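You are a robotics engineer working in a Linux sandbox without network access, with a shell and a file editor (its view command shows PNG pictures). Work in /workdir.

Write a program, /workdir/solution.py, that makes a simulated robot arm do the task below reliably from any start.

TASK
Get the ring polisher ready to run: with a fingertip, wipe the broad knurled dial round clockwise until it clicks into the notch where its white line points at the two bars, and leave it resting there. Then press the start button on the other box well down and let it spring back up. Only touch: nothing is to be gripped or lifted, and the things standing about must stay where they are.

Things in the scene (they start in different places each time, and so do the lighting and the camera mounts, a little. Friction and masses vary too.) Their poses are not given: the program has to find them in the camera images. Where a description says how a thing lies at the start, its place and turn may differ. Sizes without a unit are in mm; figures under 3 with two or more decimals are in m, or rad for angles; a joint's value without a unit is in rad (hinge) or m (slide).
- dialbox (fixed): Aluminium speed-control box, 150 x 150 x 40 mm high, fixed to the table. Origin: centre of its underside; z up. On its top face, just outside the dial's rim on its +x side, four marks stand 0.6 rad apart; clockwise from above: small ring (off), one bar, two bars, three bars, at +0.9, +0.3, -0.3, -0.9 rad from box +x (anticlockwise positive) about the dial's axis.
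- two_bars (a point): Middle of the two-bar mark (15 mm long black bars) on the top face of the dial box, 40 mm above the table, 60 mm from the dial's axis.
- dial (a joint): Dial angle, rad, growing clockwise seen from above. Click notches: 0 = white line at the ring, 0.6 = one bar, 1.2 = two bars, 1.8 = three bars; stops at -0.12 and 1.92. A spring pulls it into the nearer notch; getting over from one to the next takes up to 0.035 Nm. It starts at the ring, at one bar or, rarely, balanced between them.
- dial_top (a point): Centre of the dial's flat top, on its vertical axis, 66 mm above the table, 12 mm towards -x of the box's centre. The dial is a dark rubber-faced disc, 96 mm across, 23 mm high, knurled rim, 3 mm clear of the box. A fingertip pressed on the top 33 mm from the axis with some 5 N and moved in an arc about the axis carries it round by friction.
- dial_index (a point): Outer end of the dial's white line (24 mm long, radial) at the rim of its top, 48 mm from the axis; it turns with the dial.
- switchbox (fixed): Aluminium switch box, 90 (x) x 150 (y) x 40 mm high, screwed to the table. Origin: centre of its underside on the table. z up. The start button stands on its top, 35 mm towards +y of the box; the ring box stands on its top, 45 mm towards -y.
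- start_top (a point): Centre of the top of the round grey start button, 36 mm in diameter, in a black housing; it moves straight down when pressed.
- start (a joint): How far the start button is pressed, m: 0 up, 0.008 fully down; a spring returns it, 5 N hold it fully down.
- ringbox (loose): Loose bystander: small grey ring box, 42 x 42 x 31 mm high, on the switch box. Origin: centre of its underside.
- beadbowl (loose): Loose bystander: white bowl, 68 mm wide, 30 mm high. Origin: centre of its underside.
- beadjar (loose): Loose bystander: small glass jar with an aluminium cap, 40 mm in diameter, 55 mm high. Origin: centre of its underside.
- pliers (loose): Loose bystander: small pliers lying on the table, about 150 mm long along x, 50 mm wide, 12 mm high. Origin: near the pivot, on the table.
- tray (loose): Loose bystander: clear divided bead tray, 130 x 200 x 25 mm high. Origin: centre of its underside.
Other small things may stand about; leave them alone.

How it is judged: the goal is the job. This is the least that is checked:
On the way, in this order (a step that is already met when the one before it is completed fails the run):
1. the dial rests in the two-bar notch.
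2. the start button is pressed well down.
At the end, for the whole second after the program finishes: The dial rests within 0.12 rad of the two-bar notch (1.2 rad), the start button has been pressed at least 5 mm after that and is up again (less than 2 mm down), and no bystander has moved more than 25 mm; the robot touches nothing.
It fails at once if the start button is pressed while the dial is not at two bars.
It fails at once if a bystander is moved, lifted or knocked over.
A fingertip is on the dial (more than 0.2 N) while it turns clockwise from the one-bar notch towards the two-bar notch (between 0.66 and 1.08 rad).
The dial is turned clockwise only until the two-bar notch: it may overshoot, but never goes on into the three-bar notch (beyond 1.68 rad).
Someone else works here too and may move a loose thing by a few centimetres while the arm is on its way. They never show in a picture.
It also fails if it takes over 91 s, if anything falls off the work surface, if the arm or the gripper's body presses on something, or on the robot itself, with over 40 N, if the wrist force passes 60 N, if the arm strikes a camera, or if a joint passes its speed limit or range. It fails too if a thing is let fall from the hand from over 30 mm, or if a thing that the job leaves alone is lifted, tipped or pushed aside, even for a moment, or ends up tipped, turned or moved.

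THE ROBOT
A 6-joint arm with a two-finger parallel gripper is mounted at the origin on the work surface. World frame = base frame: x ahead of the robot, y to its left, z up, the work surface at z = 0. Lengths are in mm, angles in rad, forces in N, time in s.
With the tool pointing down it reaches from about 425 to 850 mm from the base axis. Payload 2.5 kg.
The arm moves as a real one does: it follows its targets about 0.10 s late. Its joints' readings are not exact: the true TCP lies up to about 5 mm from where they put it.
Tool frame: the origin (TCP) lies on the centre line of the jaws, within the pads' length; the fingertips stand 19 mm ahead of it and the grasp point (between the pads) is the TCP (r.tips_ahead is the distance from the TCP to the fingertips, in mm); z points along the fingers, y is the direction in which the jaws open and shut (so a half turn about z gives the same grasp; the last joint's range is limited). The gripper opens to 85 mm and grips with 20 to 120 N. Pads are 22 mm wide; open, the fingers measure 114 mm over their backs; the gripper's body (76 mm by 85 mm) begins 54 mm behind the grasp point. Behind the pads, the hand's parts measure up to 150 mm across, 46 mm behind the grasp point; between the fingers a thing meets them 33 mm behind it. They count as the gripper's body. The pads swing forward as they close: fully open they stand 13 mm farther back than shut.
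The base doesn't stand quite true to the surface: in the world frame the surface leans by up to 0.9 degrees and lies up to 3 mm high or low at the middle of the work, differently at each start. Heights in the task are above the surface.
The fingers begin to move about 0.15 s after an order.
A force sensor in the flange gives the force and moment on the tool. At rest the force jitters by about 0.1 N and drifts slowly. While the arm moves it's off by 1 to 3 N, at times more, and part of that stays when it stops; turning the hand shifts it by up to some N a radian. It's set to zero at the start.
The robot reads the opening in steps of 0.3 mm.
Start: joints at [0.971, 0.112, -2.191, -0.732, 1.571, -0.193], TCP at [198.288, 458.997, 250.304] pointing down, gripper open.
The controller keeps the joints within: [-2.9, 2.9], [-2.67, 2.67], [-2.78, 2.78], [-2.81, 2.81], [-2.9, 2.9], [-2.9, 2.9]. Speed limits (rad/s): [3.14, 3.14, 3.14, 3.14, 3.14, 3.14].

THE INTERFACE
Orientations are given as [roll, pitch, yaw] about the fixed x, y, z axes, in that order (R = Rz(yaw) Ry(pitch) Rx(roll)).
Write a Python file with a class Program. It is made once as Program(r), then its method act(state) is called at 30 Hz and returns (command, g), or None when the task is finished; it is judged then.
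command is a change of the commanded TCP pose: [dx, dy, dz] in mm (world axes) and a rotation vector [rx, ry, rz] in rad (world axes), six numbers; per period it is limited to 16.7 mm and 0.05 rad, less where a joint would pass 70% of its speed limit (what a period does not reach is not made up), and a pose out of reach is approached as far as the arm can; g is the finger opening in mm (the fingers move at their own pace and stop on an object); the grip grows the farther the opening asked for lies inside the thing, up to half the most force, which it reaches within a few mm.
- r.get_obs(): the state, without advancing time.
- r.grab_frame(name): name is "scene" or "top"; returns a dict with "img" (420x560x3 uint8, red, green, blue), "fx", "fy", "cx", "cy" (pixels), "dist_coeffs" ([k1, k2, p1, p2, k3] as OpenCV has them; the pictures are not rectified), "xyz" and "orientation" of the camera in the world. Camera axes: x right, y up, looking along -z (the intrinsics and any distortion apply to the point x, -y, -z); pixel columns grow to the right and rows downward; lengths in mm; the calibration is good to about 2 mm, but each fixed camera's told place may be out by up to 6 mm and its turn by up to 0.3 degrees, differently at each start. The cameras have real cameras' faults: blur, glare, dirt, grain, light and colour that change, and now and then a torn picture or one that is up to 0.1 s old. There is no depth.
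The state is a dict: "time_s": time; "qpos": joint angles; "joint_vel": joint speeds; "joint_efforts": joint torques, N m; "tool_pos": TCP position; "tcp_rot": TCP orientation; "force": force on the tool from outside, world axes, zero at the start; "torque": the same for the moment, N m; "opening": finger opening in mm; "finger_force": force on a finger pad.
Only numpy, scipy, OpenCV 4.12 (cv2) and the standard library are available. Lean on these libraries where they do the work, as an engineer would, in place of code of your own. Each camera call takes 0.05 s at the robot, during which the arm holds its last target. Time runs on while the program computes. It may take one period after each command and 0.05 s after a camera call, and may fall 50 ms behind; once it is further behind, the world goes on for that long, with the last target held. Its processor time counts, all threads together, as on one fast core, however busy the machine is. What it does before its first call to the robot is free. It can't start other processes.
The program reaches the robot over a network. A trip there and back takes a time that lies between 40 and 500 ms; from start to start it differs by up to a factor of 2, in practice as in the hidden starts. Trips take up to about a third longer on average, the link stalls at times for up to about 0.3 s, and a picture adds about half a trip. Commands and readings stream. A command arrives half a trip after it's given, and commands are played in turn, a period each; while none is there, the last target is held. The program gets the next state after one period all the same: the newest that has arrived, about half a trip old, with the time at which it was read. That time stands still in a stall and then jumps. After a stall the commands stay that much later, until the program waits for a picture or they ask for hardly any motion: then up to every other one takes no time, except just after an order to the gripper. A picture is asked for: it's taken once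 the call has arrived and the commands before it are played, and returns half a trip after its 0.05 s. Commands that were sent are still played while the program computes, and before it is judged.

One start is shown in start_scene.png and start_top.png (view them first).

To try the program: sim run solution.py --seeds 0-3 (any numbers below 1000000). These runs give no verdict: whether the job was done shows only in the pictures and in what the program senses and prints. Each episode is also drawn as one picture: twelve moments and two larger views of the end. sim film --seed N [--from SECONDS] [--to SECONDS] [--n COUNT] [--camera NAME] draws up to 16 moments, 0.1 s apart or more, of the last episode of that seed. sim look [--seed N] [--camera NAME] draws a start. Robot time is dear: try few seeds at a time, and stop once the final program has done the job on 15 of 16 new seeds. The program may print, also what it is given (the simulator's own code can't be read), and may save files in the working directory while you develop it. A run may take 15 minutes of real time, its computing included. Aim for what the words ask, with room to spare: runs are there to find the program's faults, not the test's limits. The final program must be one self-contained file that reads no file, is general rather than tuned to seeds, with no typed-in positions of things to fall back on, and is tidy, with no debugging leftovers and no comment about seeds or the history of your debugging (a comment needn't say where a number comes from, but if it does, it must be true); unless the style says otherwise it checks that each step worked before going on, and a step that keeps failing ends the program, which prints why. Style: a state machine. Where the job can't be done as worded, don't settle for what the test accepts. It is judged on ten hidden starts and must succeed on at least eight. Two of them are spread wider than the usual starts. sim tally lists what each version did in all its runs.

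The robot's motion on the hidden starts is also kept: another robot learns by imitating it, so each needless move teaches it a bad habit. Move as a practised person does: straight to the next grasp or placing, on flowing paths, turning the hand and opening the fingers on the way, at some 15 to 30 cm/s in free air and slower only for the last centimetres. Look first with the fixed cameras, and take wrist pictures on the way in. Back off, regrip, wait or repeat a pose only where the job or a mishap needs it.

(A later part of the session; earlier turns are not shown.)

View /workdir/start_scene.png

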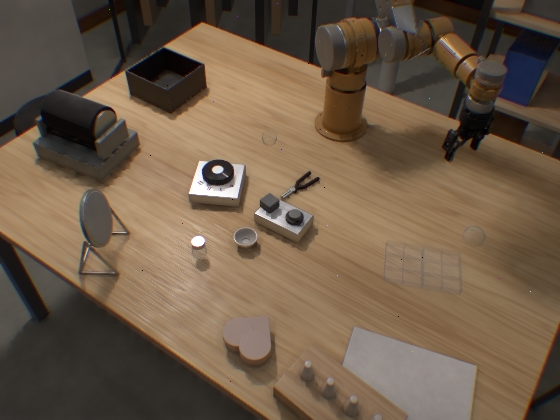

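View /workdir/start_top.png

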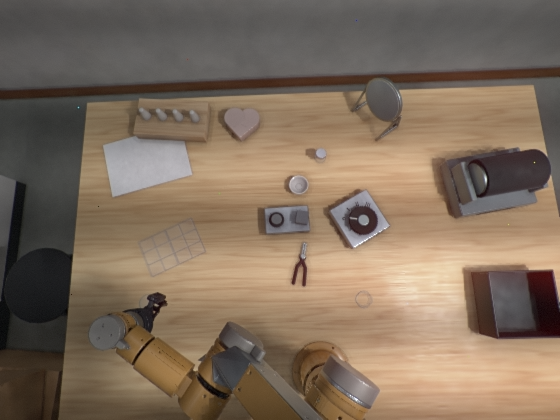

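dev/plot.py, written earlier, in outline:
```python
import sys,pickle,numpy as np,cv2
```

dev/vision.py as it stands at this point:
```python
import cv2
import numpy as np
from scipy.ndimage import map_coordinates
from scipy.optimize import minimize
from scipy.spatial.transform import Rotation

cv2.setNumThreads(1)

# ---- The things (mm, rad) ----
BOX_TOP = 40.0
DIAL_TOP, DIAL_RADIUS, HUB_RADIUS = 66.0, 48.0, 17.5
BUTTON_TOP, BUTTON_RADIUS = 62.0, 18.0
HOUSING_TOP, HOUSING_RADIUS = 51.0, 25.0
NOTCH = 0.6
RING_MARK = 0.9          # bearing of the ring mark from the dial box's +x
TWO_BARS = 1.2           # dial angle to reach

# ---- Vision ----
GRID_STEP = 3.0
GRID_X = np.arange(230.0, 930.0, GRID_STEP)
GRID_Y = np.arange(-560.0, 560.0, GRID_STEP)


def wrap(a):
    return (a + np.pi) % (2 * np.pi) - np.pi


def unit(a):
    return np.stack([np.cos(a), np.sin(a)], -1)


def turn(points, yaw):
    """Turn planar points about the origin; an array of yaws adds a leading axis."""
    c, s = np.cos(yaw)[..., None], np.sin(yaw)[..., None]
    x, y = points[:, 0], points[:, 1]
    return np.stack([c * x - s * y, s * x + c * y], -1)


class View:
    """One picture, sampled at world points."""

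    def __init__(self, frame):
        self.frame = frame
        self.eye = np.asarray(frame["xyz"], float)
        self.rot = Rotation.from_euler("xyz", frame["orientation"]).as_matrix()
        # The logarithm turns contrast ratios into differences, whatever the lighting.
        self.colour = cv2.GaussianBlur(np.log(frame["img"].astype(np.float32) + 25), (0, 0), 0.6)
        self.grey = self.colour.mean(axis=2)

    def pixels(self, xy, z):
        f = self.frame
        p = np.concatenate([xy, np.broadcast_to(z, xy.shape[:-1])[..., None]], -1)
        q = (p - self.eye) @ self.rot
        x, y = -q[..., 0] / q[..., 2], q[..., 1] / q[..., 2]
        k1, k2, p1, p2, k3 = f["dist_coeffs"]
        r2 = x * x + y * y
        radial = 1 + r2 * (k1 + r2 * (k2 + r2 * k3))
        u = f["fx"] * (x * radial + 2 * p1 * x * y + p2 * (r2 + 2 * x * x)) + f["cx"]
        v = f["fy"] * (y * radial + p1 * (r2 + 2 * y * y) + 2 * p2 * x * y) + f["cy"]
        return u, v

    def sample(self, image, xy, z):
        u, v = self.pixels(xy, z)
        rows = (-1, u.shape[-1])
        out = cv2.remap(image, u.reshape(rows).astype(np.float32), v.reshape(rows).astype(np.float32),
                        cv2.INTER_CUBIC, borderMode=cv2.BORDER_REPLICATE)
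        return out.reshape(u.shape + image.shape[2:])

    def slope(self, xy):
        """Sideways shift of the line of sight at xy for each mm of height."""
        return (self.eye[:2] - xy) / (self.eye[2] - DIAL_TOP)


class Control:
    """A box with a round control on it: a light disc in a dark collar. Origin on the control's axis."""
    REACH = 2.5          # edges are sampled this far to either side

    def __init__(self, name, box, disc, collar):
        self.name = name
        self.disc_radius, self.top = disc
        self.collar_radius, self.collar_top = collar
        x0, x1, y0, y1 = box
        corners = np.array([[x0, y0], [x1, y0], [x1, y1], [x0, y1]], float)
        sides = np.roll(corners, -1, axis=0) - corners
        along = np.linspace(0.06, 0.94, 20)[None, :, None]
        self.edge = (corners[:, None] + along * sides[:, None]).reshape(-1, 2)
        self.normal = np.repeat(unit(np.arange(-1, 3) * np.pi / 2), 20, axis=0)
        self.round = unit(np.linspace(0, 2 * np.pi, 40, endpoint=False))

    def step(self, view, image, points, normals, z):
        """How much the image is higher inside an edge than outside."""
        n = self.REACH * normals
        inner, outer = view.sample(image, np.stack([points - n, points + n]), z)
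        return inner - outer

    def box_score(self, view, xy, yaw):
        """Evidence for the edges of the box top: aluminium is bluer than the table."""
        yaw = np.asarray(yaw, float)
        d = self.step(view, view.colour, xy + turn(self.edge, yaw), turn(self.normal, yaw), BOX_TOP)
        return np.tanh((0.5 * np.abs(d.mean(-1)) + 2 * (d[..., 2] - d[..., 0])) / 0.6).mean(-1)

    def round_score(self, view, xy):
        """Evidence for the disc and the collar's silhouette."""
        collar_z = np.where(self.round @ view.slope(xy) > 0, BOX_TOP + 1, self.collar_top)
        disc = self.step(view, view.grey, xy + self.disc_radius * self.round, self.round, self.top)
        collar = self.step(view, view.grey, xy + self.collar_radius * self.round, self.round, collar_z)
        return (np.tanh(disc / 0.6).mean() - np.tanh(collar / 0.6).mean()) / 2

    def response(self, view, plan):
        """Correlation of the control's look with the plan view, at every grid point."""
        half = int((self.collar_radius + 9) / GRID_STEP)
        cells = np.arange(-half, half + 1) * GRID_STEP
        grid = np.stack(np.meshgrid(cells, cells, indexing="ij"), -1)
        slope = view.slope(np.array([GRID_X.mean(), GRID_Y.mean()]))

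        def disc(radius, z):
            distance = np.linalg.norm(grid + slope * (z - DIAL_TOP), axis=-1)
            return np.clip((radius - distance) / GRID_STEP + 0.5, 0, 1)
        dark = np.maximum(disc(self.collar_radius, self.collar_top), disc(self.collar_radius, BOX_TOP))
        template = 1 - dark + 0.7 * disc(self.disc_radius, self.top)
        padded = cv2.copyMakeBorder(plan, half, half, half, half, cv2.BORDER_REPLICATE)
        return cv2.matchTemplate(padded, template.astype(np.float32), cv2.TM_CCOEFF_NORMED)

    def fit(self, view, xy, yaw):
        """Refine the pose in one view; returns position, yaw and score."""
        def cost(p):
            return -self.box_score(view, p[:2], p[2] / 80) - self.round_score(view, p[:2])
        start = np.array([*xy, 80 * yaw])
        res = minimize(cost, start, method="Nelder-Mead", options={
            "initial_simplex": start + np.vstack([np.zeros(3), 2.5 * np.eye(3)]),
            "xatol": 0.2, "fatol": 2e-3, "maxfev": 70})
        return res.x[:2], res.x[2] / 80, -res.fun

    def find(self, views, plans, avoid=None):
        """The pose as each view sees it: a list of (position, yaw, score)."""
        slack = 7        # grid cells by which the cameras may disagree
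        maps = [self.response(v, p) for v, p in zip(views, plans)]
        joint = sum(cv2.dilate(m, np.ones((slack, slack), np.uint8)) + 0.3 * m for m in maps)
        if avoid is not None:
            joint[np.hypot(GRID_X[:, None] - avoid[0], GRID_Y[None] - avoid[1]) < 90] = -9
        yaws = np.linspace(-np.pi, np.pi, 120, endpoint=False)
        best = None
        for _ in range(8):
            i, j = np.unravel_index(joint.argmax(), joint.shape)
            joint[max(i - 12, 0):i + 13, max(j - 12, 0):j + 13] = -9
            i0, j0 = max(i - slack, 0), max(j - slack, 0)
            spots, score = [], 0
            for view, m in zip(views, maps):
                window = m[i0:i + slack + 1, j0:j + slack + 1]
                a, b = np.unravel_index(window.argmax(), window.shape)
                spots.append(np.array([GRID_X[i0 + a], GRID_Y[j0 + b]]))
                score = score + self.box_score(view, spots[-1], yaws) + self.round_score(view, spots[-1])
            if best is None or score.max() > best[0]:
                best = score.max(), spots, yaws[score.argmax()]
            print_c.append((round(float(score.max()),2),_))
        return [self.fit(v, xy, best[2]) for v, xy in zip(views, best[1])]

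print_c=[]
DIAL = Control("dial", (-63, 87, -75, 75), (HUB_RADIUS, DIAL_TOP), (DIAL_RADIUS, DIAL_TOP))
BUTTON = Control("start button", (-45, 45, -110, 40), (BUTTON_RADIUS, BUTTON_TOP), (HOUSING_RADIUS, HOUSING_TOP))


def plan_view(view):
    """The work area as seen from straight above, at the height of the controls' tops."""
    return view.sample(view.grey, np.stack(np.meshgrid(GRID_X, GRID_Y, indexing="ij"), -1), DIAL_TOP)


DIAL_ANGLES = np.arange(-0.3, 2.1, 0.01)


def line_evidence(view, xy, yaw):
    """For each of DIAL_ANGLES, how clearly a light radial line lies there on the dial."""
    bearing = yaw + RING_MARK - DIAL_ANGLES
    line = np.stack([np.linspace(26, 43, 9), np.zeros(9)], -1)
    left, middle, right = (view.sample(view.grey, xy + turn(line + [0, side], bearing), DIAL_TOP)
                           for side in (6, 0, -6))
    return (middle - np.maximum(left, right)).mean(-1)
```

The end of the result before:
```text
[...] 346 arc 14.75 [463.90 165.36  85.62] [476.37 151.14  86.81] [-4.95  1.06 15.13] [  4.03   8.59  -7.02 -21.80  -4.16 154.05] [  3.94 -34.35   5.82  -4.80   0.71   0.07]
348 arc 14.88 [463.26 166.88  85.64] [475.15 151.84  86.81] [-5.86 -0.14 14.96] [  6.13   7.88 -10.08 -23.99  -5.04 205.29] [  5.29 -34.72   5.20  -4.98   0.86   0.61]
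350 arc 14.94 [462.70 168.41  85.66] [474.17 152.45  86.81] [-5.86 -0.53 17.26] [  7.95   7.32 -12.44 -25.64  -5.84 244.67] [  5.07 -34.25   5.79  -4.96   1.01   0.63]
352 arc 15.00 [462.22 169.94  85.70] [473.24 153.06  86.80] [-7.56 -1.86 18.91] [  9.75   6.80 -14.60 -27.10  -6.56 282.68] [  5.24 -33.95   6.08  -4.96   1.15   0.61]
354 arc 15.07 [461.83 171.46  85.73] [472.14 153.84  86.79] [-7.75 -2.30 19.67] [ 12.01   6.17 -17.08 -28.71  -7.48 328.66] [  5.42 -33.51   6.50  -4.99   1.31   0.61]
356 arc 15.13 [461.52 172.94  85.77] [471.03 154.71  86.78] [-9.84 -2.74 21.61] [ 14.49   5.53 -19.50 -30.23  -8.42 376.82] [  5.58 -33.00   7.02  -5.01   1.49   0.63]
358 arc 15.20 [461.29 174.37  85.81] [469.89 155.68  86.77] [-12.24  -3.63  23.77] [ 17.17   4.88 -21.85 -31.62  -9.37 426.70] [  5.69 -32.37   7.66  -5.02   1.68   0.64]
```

```bash
cd /workdir; cat > solution.py <<'E'
"""Ready the ring polisher: wipe the dial round to two bars, then press the start button.

Both controls are found by fitting their outlines to the two fixed cameras. The shut fingers
serve as one fingertip. Readings come back most of a second after a command, so in contact
the commanded pose is only ever led a short way past the measured one; that bounds the force
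however late the readings are.
"""
from collections import deque

import cv2
import numpy as np
from scipy.optimize import minimize
from scipy.spatial.transform import Rotation

cv2.setNumThreads(1)

# The things (mm, rad)
BOX_TOP = 40.0
DIAL_TOP, DIAL_RADIUS, HUB_RADIUS = 66.0, 48.0, 17.5
BUTTON_TOP, BUTTON_RADIUS = 63.0, 18.0
HOUSING_TOP, HOUSING_RADIUS = 51.0, 25.0
RING_MARK = 0.9            # bearing of the ring mark from the dial box's +x
TWO_BARS = 1.2             # the dial angle to reach

# Vision
GRID_STEP = 3.0
GRID_X = np.arange(230.0, 930.0, GRID_STEP)
GRID_Y = np.arange(-560.0, 560.0, GRID_STEP)
DIAL_ANGLES = np.arange(-0.25, 2.05, 0.01)
MIN_FIT = 0.45             # outline score below which a view is not trusted
MIN_LINE = 0.15            # contrast below which the white line counts as not seen

# Motion (mm, rad, s, N)
DT = 1 / 30
OPEN, SHUT = 85.0, 0.0
SPEED, ACCEL = 270.0, 500.0
INNER_REACH = 450.0        # paths bow outwards to keep this far from the base axis
HOVER = 9.0                # height above a control at which feeling for it begins
CREEP = 5.0
LEAD = 2.8                 # how far the command may go below the measured height
TOUCH_FORCE = 3.0
WIPE_RADIUS, WIPE_SPEED, WIPE_ACCEL = 34.0, 0.5, 1.5
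WIPE_FORCE, WIPE_DEPTH = 7.0, 1.3
PRESS_SPEED, PRESS_FORCE, MIN_TRAVEL = 8.0, 7.5, 5.0
MAX_FORCE = 40.0
TRIES = 3


def wrap(angle):
    return (angle + np.pi) % (2 * np.pi) - np.pi


def unit(angle):
    return np.stack([np.cos(angle), np.sin(angle)], -1)


def bearing(xy):
    return np.arctan2(xy[1], xy[0])


def turn(points, yaw):
    """Turn planar points about the origin; an array of yaws adds a leading axis."""
    c, s = np.cos(yaw)[..., None], np.sin(yaw)[..., None]
    x, y = points[:, 0], points[:, 1]
    return np.stack([c * x - s * y, s * x + c * y], -1)


class View:
    """One picture, to be sampled at world points."""

    def __init__(self, frame):
        self.frame = frame
        self.eye = np.asarray(frame["xyz"], float)
        self.rot = Rotation.from_euler("xyz", frame["orientation"]).as_matrix()
        # The logarithm turns contrast ratios into differences, whatever the lighting.
        self.colour = cv2.GaussianBlur(np.log(frame["img"].astype(np.float32) + 25), (0, 0), 0.6)
        self.grey = cv2.transform(self.colour, np.full((1, 3), 1 / 3))

    def pixels(self, xy, z):
        f = self.frame
        points = np.concatenate([xy, np.broadcast_to(z, xy.shape[:-1])[..., None]], -1)
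        q = (points - self.eye) @ self.rot
        x, y = -q[..., 0] / q[..., 2], q[..., 1] / q[..., 2]
        k1, k2, p1, p2, k3 = f["dist_coeffs"]
        r2 = x * x + y * y
        radial = 1 + r2 * (k1 + r2 * (k2 + r2 * k3))
        u = f["fx"] * (x * radial + 2 * p1 * x * y + p2 * (r2 + 2 * x * x)) + f["cx"]
        v = f["fy"] * (y * radial + p1 * (r2 + 2 * y * y) + 2 * p2 * x * y) + f["cy"]
        return u, v

    def sample(self, image, xy, z):
        u, v = (a.reshape(-1, a.shape[-1]).astype(np.float32) for a in self.pixels(xy, z))
        values = cv2.remap(image, u, v, cv2.INTER_CUBIC, borderMode=cv2.BORDER_REPLICATE)
        return values.reshape(xy.shape[:-1] + image.shape[2:])

    def slope(self, xy):
        """Sideways shift of the line of sight through xy for each mm of height."""
        return (self.eye[:2] - xy) / (self.eye[2] - DIAL_TOP)

    def plan(self):
        """The work area as seen from straight above, at the height of the dial's top."""
        return self.sample(self.grey, np.stack(np.meshgrid(GRID_X, GRID_Y, indexing="ij"), -1), DIAL_TOP)


class Control:
    """A box with a round control on it: a light disc in a dark collar. Origin on the control's axis."""

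    def __init__(self, box, disc, collar):
        self.disc_radius, self.top = disc
        self.collar_radius, self.collar_top = collar
        x0, x1, y0, y1 = box
        corners = np.array([[x0, y0], [x1, y0], [x1, y1], [x0, y1]], float)
        sides = np.roll(corners, -1, axis=0) - corners
        along = np.linspace(0.06, 0.94, 20)[None, :, None]
        self.edge = (corners[:, None] + along * sides[:, None]).reshape(-1, 2)
        self.normal = np.repeat(unit(np.arange(-1, 3) * np.pi / 2), 20, axis=0)
        self.circle = unit(np.linspace(0, 2 * np.pi, 40, endpoint=False))

    @staticmethod
    def step(view, image, points, normals, z):
        """How much higher the image is just inside an edge than just outside."""
        inner, outer = view.sample(image, np.stack([points - 2.5 * normals, points + 2.5 * normals]), z)
        return inner - outer

    def score(self, view, xy, yaw):
        """Evidence for the outline at this pose (or at each of several yaws)."""
        yaw = np.asarray(yaw, float)
        d = self.step(view, view.colour, xy + turn(self.edge, yaw), turn(self.normal, yaw), BOX_TOP)
        # Aluminium may be lighter or darker than the table, but it is always bluer.
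        box = 0.5 * np.abs(d.mean(-1)) + 2 * (d[..., 2] - d[..., 0])
        # The collar's silhouette is its foot on the near side and its top on the far side.
        collar_z = np.where(self.circle @ view.slope(xy) > 0, BOX_TOP + 1, self.collar_top)
        collar = self.step(view, view.grey, xy + self.collar_radius * self.circle, self.circle, collar_z)
        disc = self.step(view, view.grey, xy + self.disc_radius * self.circle, self.circle, self.top)
        return np.tanh(box / 0.6).mean(-1) + (np.tanh(disc / 0.6) - np.tanh(collar / 0.6)).mean() / 2

    def response(self, view, plan):
        """Correlation of the control's look with the plan view, at every grid point."""
        half = int((self.collar_radius + 9) / GRID_STEP)
        cells = np.arange(-half, half + 1) * GRID_STEP
        grid = np.stack(np.meshgrid(cells, cells, indexing="ij"), -1)
        slope = view.slope(np.array([GRID_X.mean(), GRID_Y.mean()]))

        def disc(radius, z):
            distance = np.linalg.norm(grid + slope * (z - DIAL_TOP), axis=-1)
            return np.clip((radius - distance) / GRID_STEP + 0.5, 0, 1)

        dark = np.maximum(disc(self.collar_radius, self.collar_top), disc(self.collar_radius, BOX_TOP))
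        template = 1 - dark + 0.7 * disc(self.disc_radius, self.top)
        padded = cv2.copyMakeBorder(plan, half, half, half, half, cv2.BORDER_REPLICATE)
        return cv2.matchTemplate(padded, template.astype(np.float32), cv2.TM_CCOEFF_NORMED)

    def fit(self, view, xy, yaw):
        """Refine a pose in one view; returns (position, yaw, score)."""
        lever = 80.0
        start = np.array([*xy, lever * yaw])
        best = minimize(lambda p: -self.score(view, p[:2], p[2] / lever), start, method="Nelder-Mead",
                        options={"initial_simplex": start + np.vstack([np.zeros(3), 2.5 * np.eye(3)]),
                                 "xatol": 0.2, "fatol": 2e-3, "maxfev": 70})
        return best.x[:2], best.x[2] / lever, -best.fun

    def find(self, views, plans, avoid=None):
        """The pose as each of the views sees it: a list of (position, yaw, score)."""
        slack = 7          # grid cells by which the cameras may disagree
        maps = [self.response(view, plan) for view, plan in zip(views, plans)]
        joint = sum(cv2.dilate(m, np.ones((slack, slack), np.uint8)) + 0.3 * m for m in maps)
        if avoid is not None:
            joint[np.hypot(GRID_X[:, None] - avoid[0], GRID_Y - avoid[1]) < 90] = -np.inf
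        yaws = np.linspace(-np.pi, np.pi, 90, endpoint=False)
        candidates = []
        for _ in range(6):
            i, j = np.unravel_index(joint.argmax(), joint.shape)
            joint[max(i - 12, 0):i + 13, max(j - 12, 0):j + 13] = -np.inf
            i0, j0 = max(i - slack, 0), max(j - slack, 0)
            spots = []
            for m in maps:
                window = m[i0:i + slack + 1, j0:j + slack + 1]
                a, b = np.unravel_index(window.argmax(), window.shape)
                spots.append(np.array([GRID_X[i0 + a], GRID_Y[j0 + b]]))
            scores = sum(self.score(view, xy, yaws) for view, xy in zip(views, spots))
            candidates.append((scores.max(), spots, yaws[scores.argmax()]))
        candidates.sort(key=lambda c: -c[0])
        fits = [[self.fit(view, xy, yaw) for view, xy in zip(views, spots)]
                for score, spots, yaw in candidates[:3] if score >= min(0.6 * candidates[0][0], candidates[0][0])]
        return max(fits, key=lambda poses: sum(pose[2] for pose in poses))


DIAL = Control((-63, 87, -75, 75), (HUB_RADIUS, DIAL_TOP), (DIAL_RADIUS, DIAL_TOP))
BUTTON = Control((-45, 45, -110, 40), (BUTTON_RADIUS, BUTTON_TOP), (HOUSING_RADIUS, HOUSING_TOP))


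def fuse(views, poses):
    """The point nearest the lines of sight, each weighed by its camera's error, at about the known height."""
    normal, rhs = np.diag([0, 0, 1 / 2.5 ** 2]), np.zeros(3)
    for view, (xy, _, score) in zip(views, poses):
        if score >= MIN_FIT:
            ray = view.eye - [*xy, DIAL_TOP]
            across = np.eye(3) - np.outer(ray, ray) / (ray @ ray)
            weight = across / (2.5 ** 2 + 0.0022 ** 2 * (ray @ ray))
            normal, rhs = normal + weight, rhs + weight @ [*xy, 0]
    return np.linalg.solve(normal, rhs)[:2]


def line_evidence(view, xy, yaw):
    """For each of DIAL_ANGLES, how clearly a light radial line lies there on the dial."""
    line = np.stack([np.linspace(26, 43, 9), np.zeros(9)], -1)
    left, middle, right = (view.sample(view.grey, xy + turn(line + [0, side], yaw + RING_MARK - DIAL_ANGLES), DIAL_TOP)
                           for side in (6, 0, -6))
    ridge = middle - np.maximum(left, right)
    return (ridge.mean(-1) + np.median(ridge, axis=-1)) / 2


def timed(distance, limit, accel, end_speed=0.0):
    """Distances reached, one per period, along a path with the given speed limit at each point."""
    speed = np.broadcast_to(limit, distance.shape).astype(float)
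    speed[0], speed[-1] = 0.0, end_speed
    gap = np.abs(distance[:, None] - distance)
    speed = np.sqrt((speed ** 2 + 2 * accel * gap).min(axis=1))
    times = np.r_[0, np.cumsum(2 * np.diff(distance) / (speed[1:] + speed[:-1]))]
    return np.interp(np.linspace(0, times[-1], int(np.ceil(times[-1] / DT)) + 1)[1:], times, distance)


def arch(start, end, rise, end_speed):
    """A flowing path that leaves upwards by `rise` and arrives from straight above: (points, shares of the way)."""
    u = np.linspace(0, 1, 300)[:, None]
    points = ((1 - u) ** 3 * start + 3 * u * (1 - u) ** 2 * (start + [0, 0, rise])
              + 3 * u ** 2 * (1 - u) * (end + [0, 0, 80.0]) + u ** 3 * end)
    radius = np.linalg.norm(points[:, :2], axis=1)
    bow = (u * u * (3 - 2 * u) * (1 - u * u * (3 - 2 * u)))[:, 0]
    lack = min(INNER_REACH, radius[0], radius[-1]) - radius
    points[:, :2] *= (1 + bow * max(0.0, (lack[20:-20] / bow[20:-20]).max()) / radius)[:, None]
    distance = np.r_[0, np.cumsum(np.linalg.norm(np.diff(points, axis=0), axis=1))]
    bend = np.linalg.norm(np.gradient(np.gradient(points, distance, axis=0), distance, axis=0), axis=1)
    reached = timed(distance, np.minimum(SPEED, np.sqrt(2 * ACCEL / (bend + 1e-9))), ACCEL, end_speed)
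    return np.stack([np.interp(reached, distance, p) for p in points.T], -1), reached / distance[-1]


class GiveUp(Exception):
    """A step cannot be done; the message says why."""


class Program:
    """A state machine. Each state yields once per period, having set the wanted pose, and returns the next state."""

    def __init__(self, r):
        self.robot = r
        self.state = None
        self.pos, self.yaw, self.opening = np.zeros(3), 0.0, OPEN      # as commanded
        self.forces = deque(maxlen=12)
        self.unloaded = 0.0            # vertical force reading with nothing touched
        self.tries = {}
        self.machine = self.run()

    def act(self, state):
        self.state = state
        self.forces.append(state["force"][2])
        self.sent = self.pos.copy(), self.yaw
        try:
            next(self.machine)
        except StopIteration:
            return None
        return np.r_[self.pos - self.sent[0], 0, 0, self.yaw - self.sent[1]], self.opening

    def run(self):
        step = self.look
        try:
            while step:
                step = yield from step()
            print("done: the dial rests at two bars and the start button has been pressed")
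        except GiveUp as reason:
            print(f"gave up in {step.__name__}: {reason}")
            if self.opening == SHUT:
                yield from self.rise(30.0)

    # Helpers

    def again(self, step, reason, limit=TRIES):
        """Count a failure and return the state to try again from."""
        self.tries[reason] = self.tries.get(reason, 0) + 1
        if self.tries[reason] >= limit:
            raise GiveUp(reason)
        print(f"{reason}; trying again")
        return step

    @property
    def height(self):
        return self.state["tool_pos"][2]

    @property
    def load(self):
        """Upward force on the fingertip."""
        return np.median(list(self.forces)[-3:]) - self.unloaded

    def travel(self, end, yaw, rise, end_speed):
        start_yaw = self.yaw
        for self.pos, share in zip(*arch(self.pos, end, rise, end_speed)):
            self.yaw = start_yaw + (yaw - start_yaw) * share
            yield

    def rise(self, by):
        start = self.pos
        for distance in timed(np.linspace(0, by, 100), SPEED, ACCEL):
            self.pos = start + [0, 0, distance]
            yield

    def sink(self, speed, lead, clear):
        """Go down for one period, at most `lead` past the measured height; above `clear` the way is known to be free."""
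        room = lead - (min(self.height, clear) - self.pos[2])
        self.pos = self.pos - [0, 0, np.clip(room / 0.25, 0, speed) * DT]

    def read_dial(self):
        """The dial's angle, from the scene camera or else from the top one."""
        for camera in ("scene", "top", "scene", "top"):
            view = View(self.robot.grab_frame(camera))
            xy, yaw, _ = self.dial_seen[camera]
            evidence = line_evidence(view, xy, yaw)
            if evidence.max() >= MIN_LINE:
                return DIAL_ANGLES[evidence.argmax()]
        raise GiveUp("the dial's white line cannot be seen")

    # States

    def look(self):
        """Find both controls and read the dial."""
        yield
        cameras = ("top", "scene")
        views = [View(self.robot.grab_frame(camera)) for camera in cameras]
        plans = [view.plan() for view in views]
        dial = DIAL.find(views, plans)
        button = BUTTON.find(views, plans, avoid=dial[0][0])
        for name, poses in (("dial", dial), ("start button", button)):
            if min(pose[2] for pose in poses) < MIN_FIT:
                return self.again(self.look, f"the {name} is not clearly seen")
        evidence = sum(line_evidence(view, xy, yaw) for view, (xy, yaw, _) in zip(views, dial))
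        self.dial_seen = dict(zip(cameras, dial))
        self.dial_xy, self.button_xy = fuse(views, dial), fuse(views, button)
        self.angle = DIAL_ANGLES[evidence.argmax()]
        state = self.robot.get_obs()
        print('obs', state['tool_pos'], state['tcp_rot'])
        self.pos, self.yaw = np.array([198.288, 458.997, 250.304]), 1.164
        self.sent = self.pos.copy(), self.yaw
        self.lift = 0.0
        return self.go_to_dial

    def go_to_dial(self):
        """Bring the shut fingers over the start of the wipe.

        The wipe is on the dial's right as seen from the base. There the dial gives way along the
        arm's reach, so friction cannot wedge the wrist down. It also stays clear of the white line.
        """
        sweep = TWO_BARS - self.angle
        two_bars = self.dial_seen["top"][1] + RING_MARK - TWO_BARS
        end = bearing(self.dial_xy) - np.pi / 2 - 0.4 * sweep
        ahead = wrap(two_bars - end)
        if abs(ahead) < 0.75:
            end -= np.copysign(0.75, ahead) - ahead
        self.spoke, self.radius = end + sweep, WIPE_RADIUS
        self.opening = SHUT
        hover = np.r_[self.dial_xy + self.radius * unit(self.spoke), DIAL_TOP + self.robot.tips_ahead + HOVER]
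        yield from self.travel(hover, self.spoke + np.pi / 2, self.lift, CREEP)
        self.lift = 80.0
        return self.touch_dial

    def touch_dial(self):
        """Feel down for the dial's top."""
        hover = self.pos[2]
        while self.height > hover + 1 or self.load < TOUCH_FORCE:
            if self.height > hover + 1:
                self.unloaded = np.median(self.forces)
            if self.height < hover - HOVER - 15:
                raise GiveUp("the dial is not where it was seen")
            self.sink(CREEP, LEAD, hover)
            yield
        self.depth = WIPE_DEPTH
        return self.wipe

    def wipe(self):
        """Carry the dial round, the hand turning with it; height and radius follow where the dial holds the fingertip."""
        sweep = TWO_BARS - self.angle
        spoke, yaw = self.spoke, self.yaw
        for turned in np.sign(sweep) * timed(np.linspace(0, abs(sweep), 100), WIPE_SPEED, WIPE_ACCEL):
            if self.load > MAX_FORCE:
                raise GiveUp("the fingertip jams on the dial")
            held_at = np.linalg.norm(self.state["tool_pos"][:2] - self.dial_xy)
            self.radius += (np.clip(held_at, WIPE_RADIUS - 9, WIPE_RADIUS + 9) - self.radius) * DT / 0.2
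            self.depth = np.clip(self.depth + 0.04 * (WIPE_FORCE - self.load) * DT, 0.5, 2.5)
            z = self.pos[2] + (self.height - self.depth - self.pos[2]) * DT / 0.15
            self.spoke, self.yaw = spoke - turned, yaw - turned
            self.pos = np.r_[self.dial_xy + self.radius * unit(self.spoke), z]
            yield
        return self.check_wipe

    def check_wipe(self):
        """Read the dial before letting go, while a miss can still be put right without lifting."""
        self.angle = self.read_dial()
        print('held', self.angle)
        yield
        if not TWO_BARS - 0.1 <= self.angle <= TWO_BARS + 0.2:
            return self.again(self.wipe, "the wipe did not end at two bars", limit=4)
        return self.go_to_button

    def go_to_button(self):
        hover = np.r_[self.button_xy, BUTTON_TOP + self.robot.tips_ahead + HOVER + 4]
        yield from self.travel(hover, self.yaw, self.lift, 0.0)
        return self.check_dial

    def check_dial(self):
        """The button may only be pressed with the dial at rest in the two-bar notch."""
        self.angle = self.read_dial()
        print('rest', self.angle)
        yield
        if abs(self.angle - TWO_BARS) > 0.15:
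            return self.again(self.go_to_dial, "the dial does not rest at two bars")
        return self.press

    def press(self):
        """Push the button down to its stop."""
        hover = self.pos[2]
        while self.height > hover - 1 or self.load < PRESS_FORCE:
            if self.height > hover - 1:
                self.unloaded = np.median(self.forces)
            if self.height < hover - 40:
                raise GiveUp("the start button is not where it was seen")
            self.sink(5, 4, hover)
            yield
        return self.release

    def release(self):
        yield from self.rise(40.0)
        for _ in range(25):
            yield
E
cat > dev/tail.py <<'E'


import pickle as _pk
_P=Program
class _R:
    def __init__(s,r): s.r=r; s.fr=[]; s.tips_ahead=r.tips_ahead
    def get_obs(s): return s.r.get_obs()
    def grab_frame(s,n):
        f=s.r.grab_frame(n); f['name']=n; s.fr.append(f); return f
class Program(_P):
    def __init__(s,r):
        s._r=_R(r); s._log=[]; _P.__init__(s,s._r)
    def act(s,st):
        out=_P.act(s,st)
        g=s.machine.gi_yieldfrom
        s._log.append(dict(st,cmd=s.pos.copy(),cyaw=s.yaw,tag=g.__name__ if g else '',unl=s.unloaded,rad=getattr(s,'radius',0)))
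        if s._r.fr and (out is None or st['force'][2]>45):
            fn='data/r_%d.pkl'%(s._r.fr[0]['xyz'][0]*1000)
            _pk.dump((s._log,s._r.fr,{k:v for k,v in vars(s).items() if k in('dial_xy','button_xy','dial_seen','angle')}),open(fn,'wb'))
            if out is None: print(fn)
        return out
E
cat > dev/go.sh <<'E'
cd /workdir; cat solution.py dev/tail.py > dev/logged.py; sim run dev/logged.py --seeds $1 | tee dev/o.txt
python3 - <<'P'
import re,os
for blk in re.split(r'(?=seed \d+:)',open('dev/o.txt').read()):
    m=re.match(r'seed (\d+):.*?(data/r_\d+.pkl)',blk,re.S)
    if m: os.rename(m[2],f'data/run{m[1]}.pkl')
P
E
cat > dev/plot2.py <<'E'
import sys; sys.path.insert(0,'dev')
from plot import *
ims=[]
for s in sys.argv[1:]:
    L,fr,info=pickle.load(open(f'data/run{s}.pkl','rb')); L=L[3:]
    g=lambda k:np.array([l[k] for l in L]); t=np.arange(len(L))/30
    tag=g('tag'); m=[(i,tag[i]) for i in range(len(L)) if i==0 or tag[i]!=tag[i-1]]
    T=g('torque'); 
    S=[(s+' Fx Fy (torque) Fz',np.c_[-T[:,1]/.2,T[:,0]/.2,g('force')[:,2]],(-8,24)),('z meas cmd',np.c_[g('tool_pos')[:,2],g('cmd')[:,2]],(68,100))]
    if len(sys.argv)<4: S+=[('r',np.c_[np.linalg.norm(g('tool_pos')[:,:2]-info['dial_xy'],axis=1),g('rad')],(26,42)),('speed',np.r_[0,np.linalg.norm(np.diff(g('cmd'),axis=0),axis=1)*30],(0,320))]
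    ims+=[plot(x,t,marks=m,H=200) for x in S]
cv2.imwrite('dev/p.png',np.vstack(ims))
E
bash dev/go.sh 8; python3 dev/plot2.py 8
```

View /workdir/dev/p.png

```text
seed 8: ran (23.82 s)
  peaks (forces smoothed over 0.04 s; joint_speed as a share of its limit): {'wrist_N': 49.14, 'joint_speed': 0.18}
  printed:
    obs [195.84958864 455.47290644 243.68761477] [-3.13841842  0.01622087  1.16306811]
    held 0.9400000000000011
    the wipe did not end at two bars; trying again
    held 1.1600000000000013
    rest 1.1700000000000013
    done: the dial rests at two bars and the start button has been pressed
    data/r_295710.pkl
seed 8 drawn, picture: /workdir/pics/film_19_8.png
1 run
```

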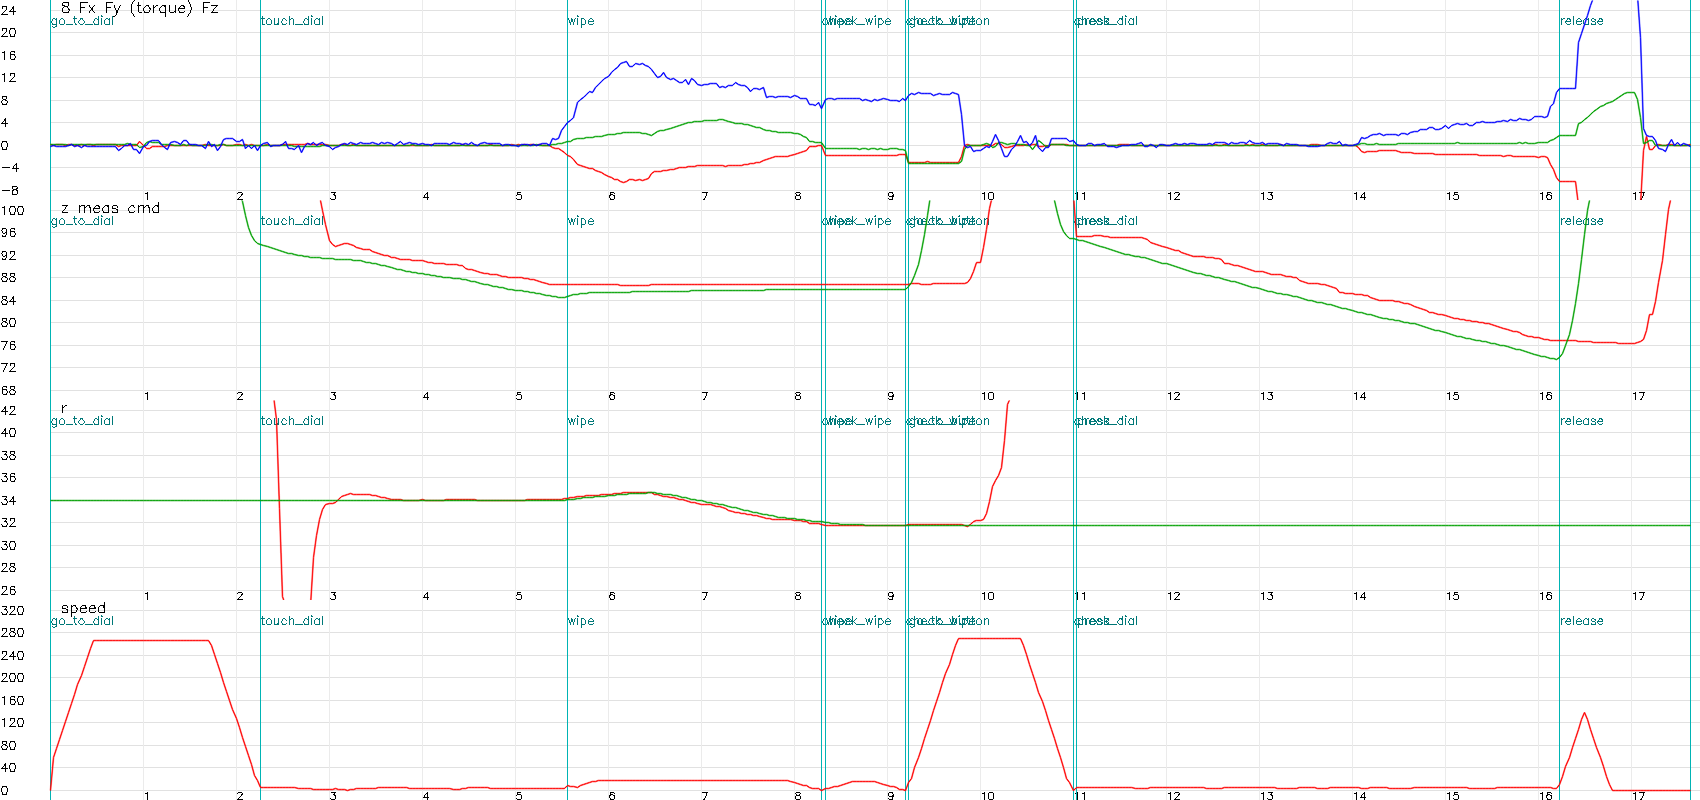

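```bash
cd /workdir; cat > dev/checks.py <<'E'
import sys,pickle; sys.path.insert(0,'.')
import solution as S, numpy as np, cv2
rows=[]
for s in sys.argv[1:]:
    L,fr,info=pickle.load(open(f'data/run{s}.pkl','rb')); row=[]
    for f in fr[1:6]:
        v=S.View(f); xy,yaw,sc=info['dial_seen'][f['name']]
        e=S.line_evidence(v,xy,yaw); a=S.DIAL_ANGLES[e.argmax()]
        g=np.arange(-100,100,.6); P=xy+np.stack(np.meshgrid(g,-g),-1)
        im=v.sample(f['img'],P,66.).copy()
        cv2.putText(im,'%s a%.2f e%.2f/%.2f s%.2f/%.2f'%(s,a,e.max(),e[abs(S.DIAL_ANGLES-a)>.25].max(),S.DIAL.score(v,xy,yaw),sc),(2,14),0,.5,(0,255,0),1)
        row.append(im)
    rows.append(np.hstack(row+[row[0]*0]*(5-len(row))))
cv2.imwrite('dev/z.png',np.vstack(rows)[...,::-1])
E
python3 dev/checks.py 8
```

View /workdir/dev/z.png

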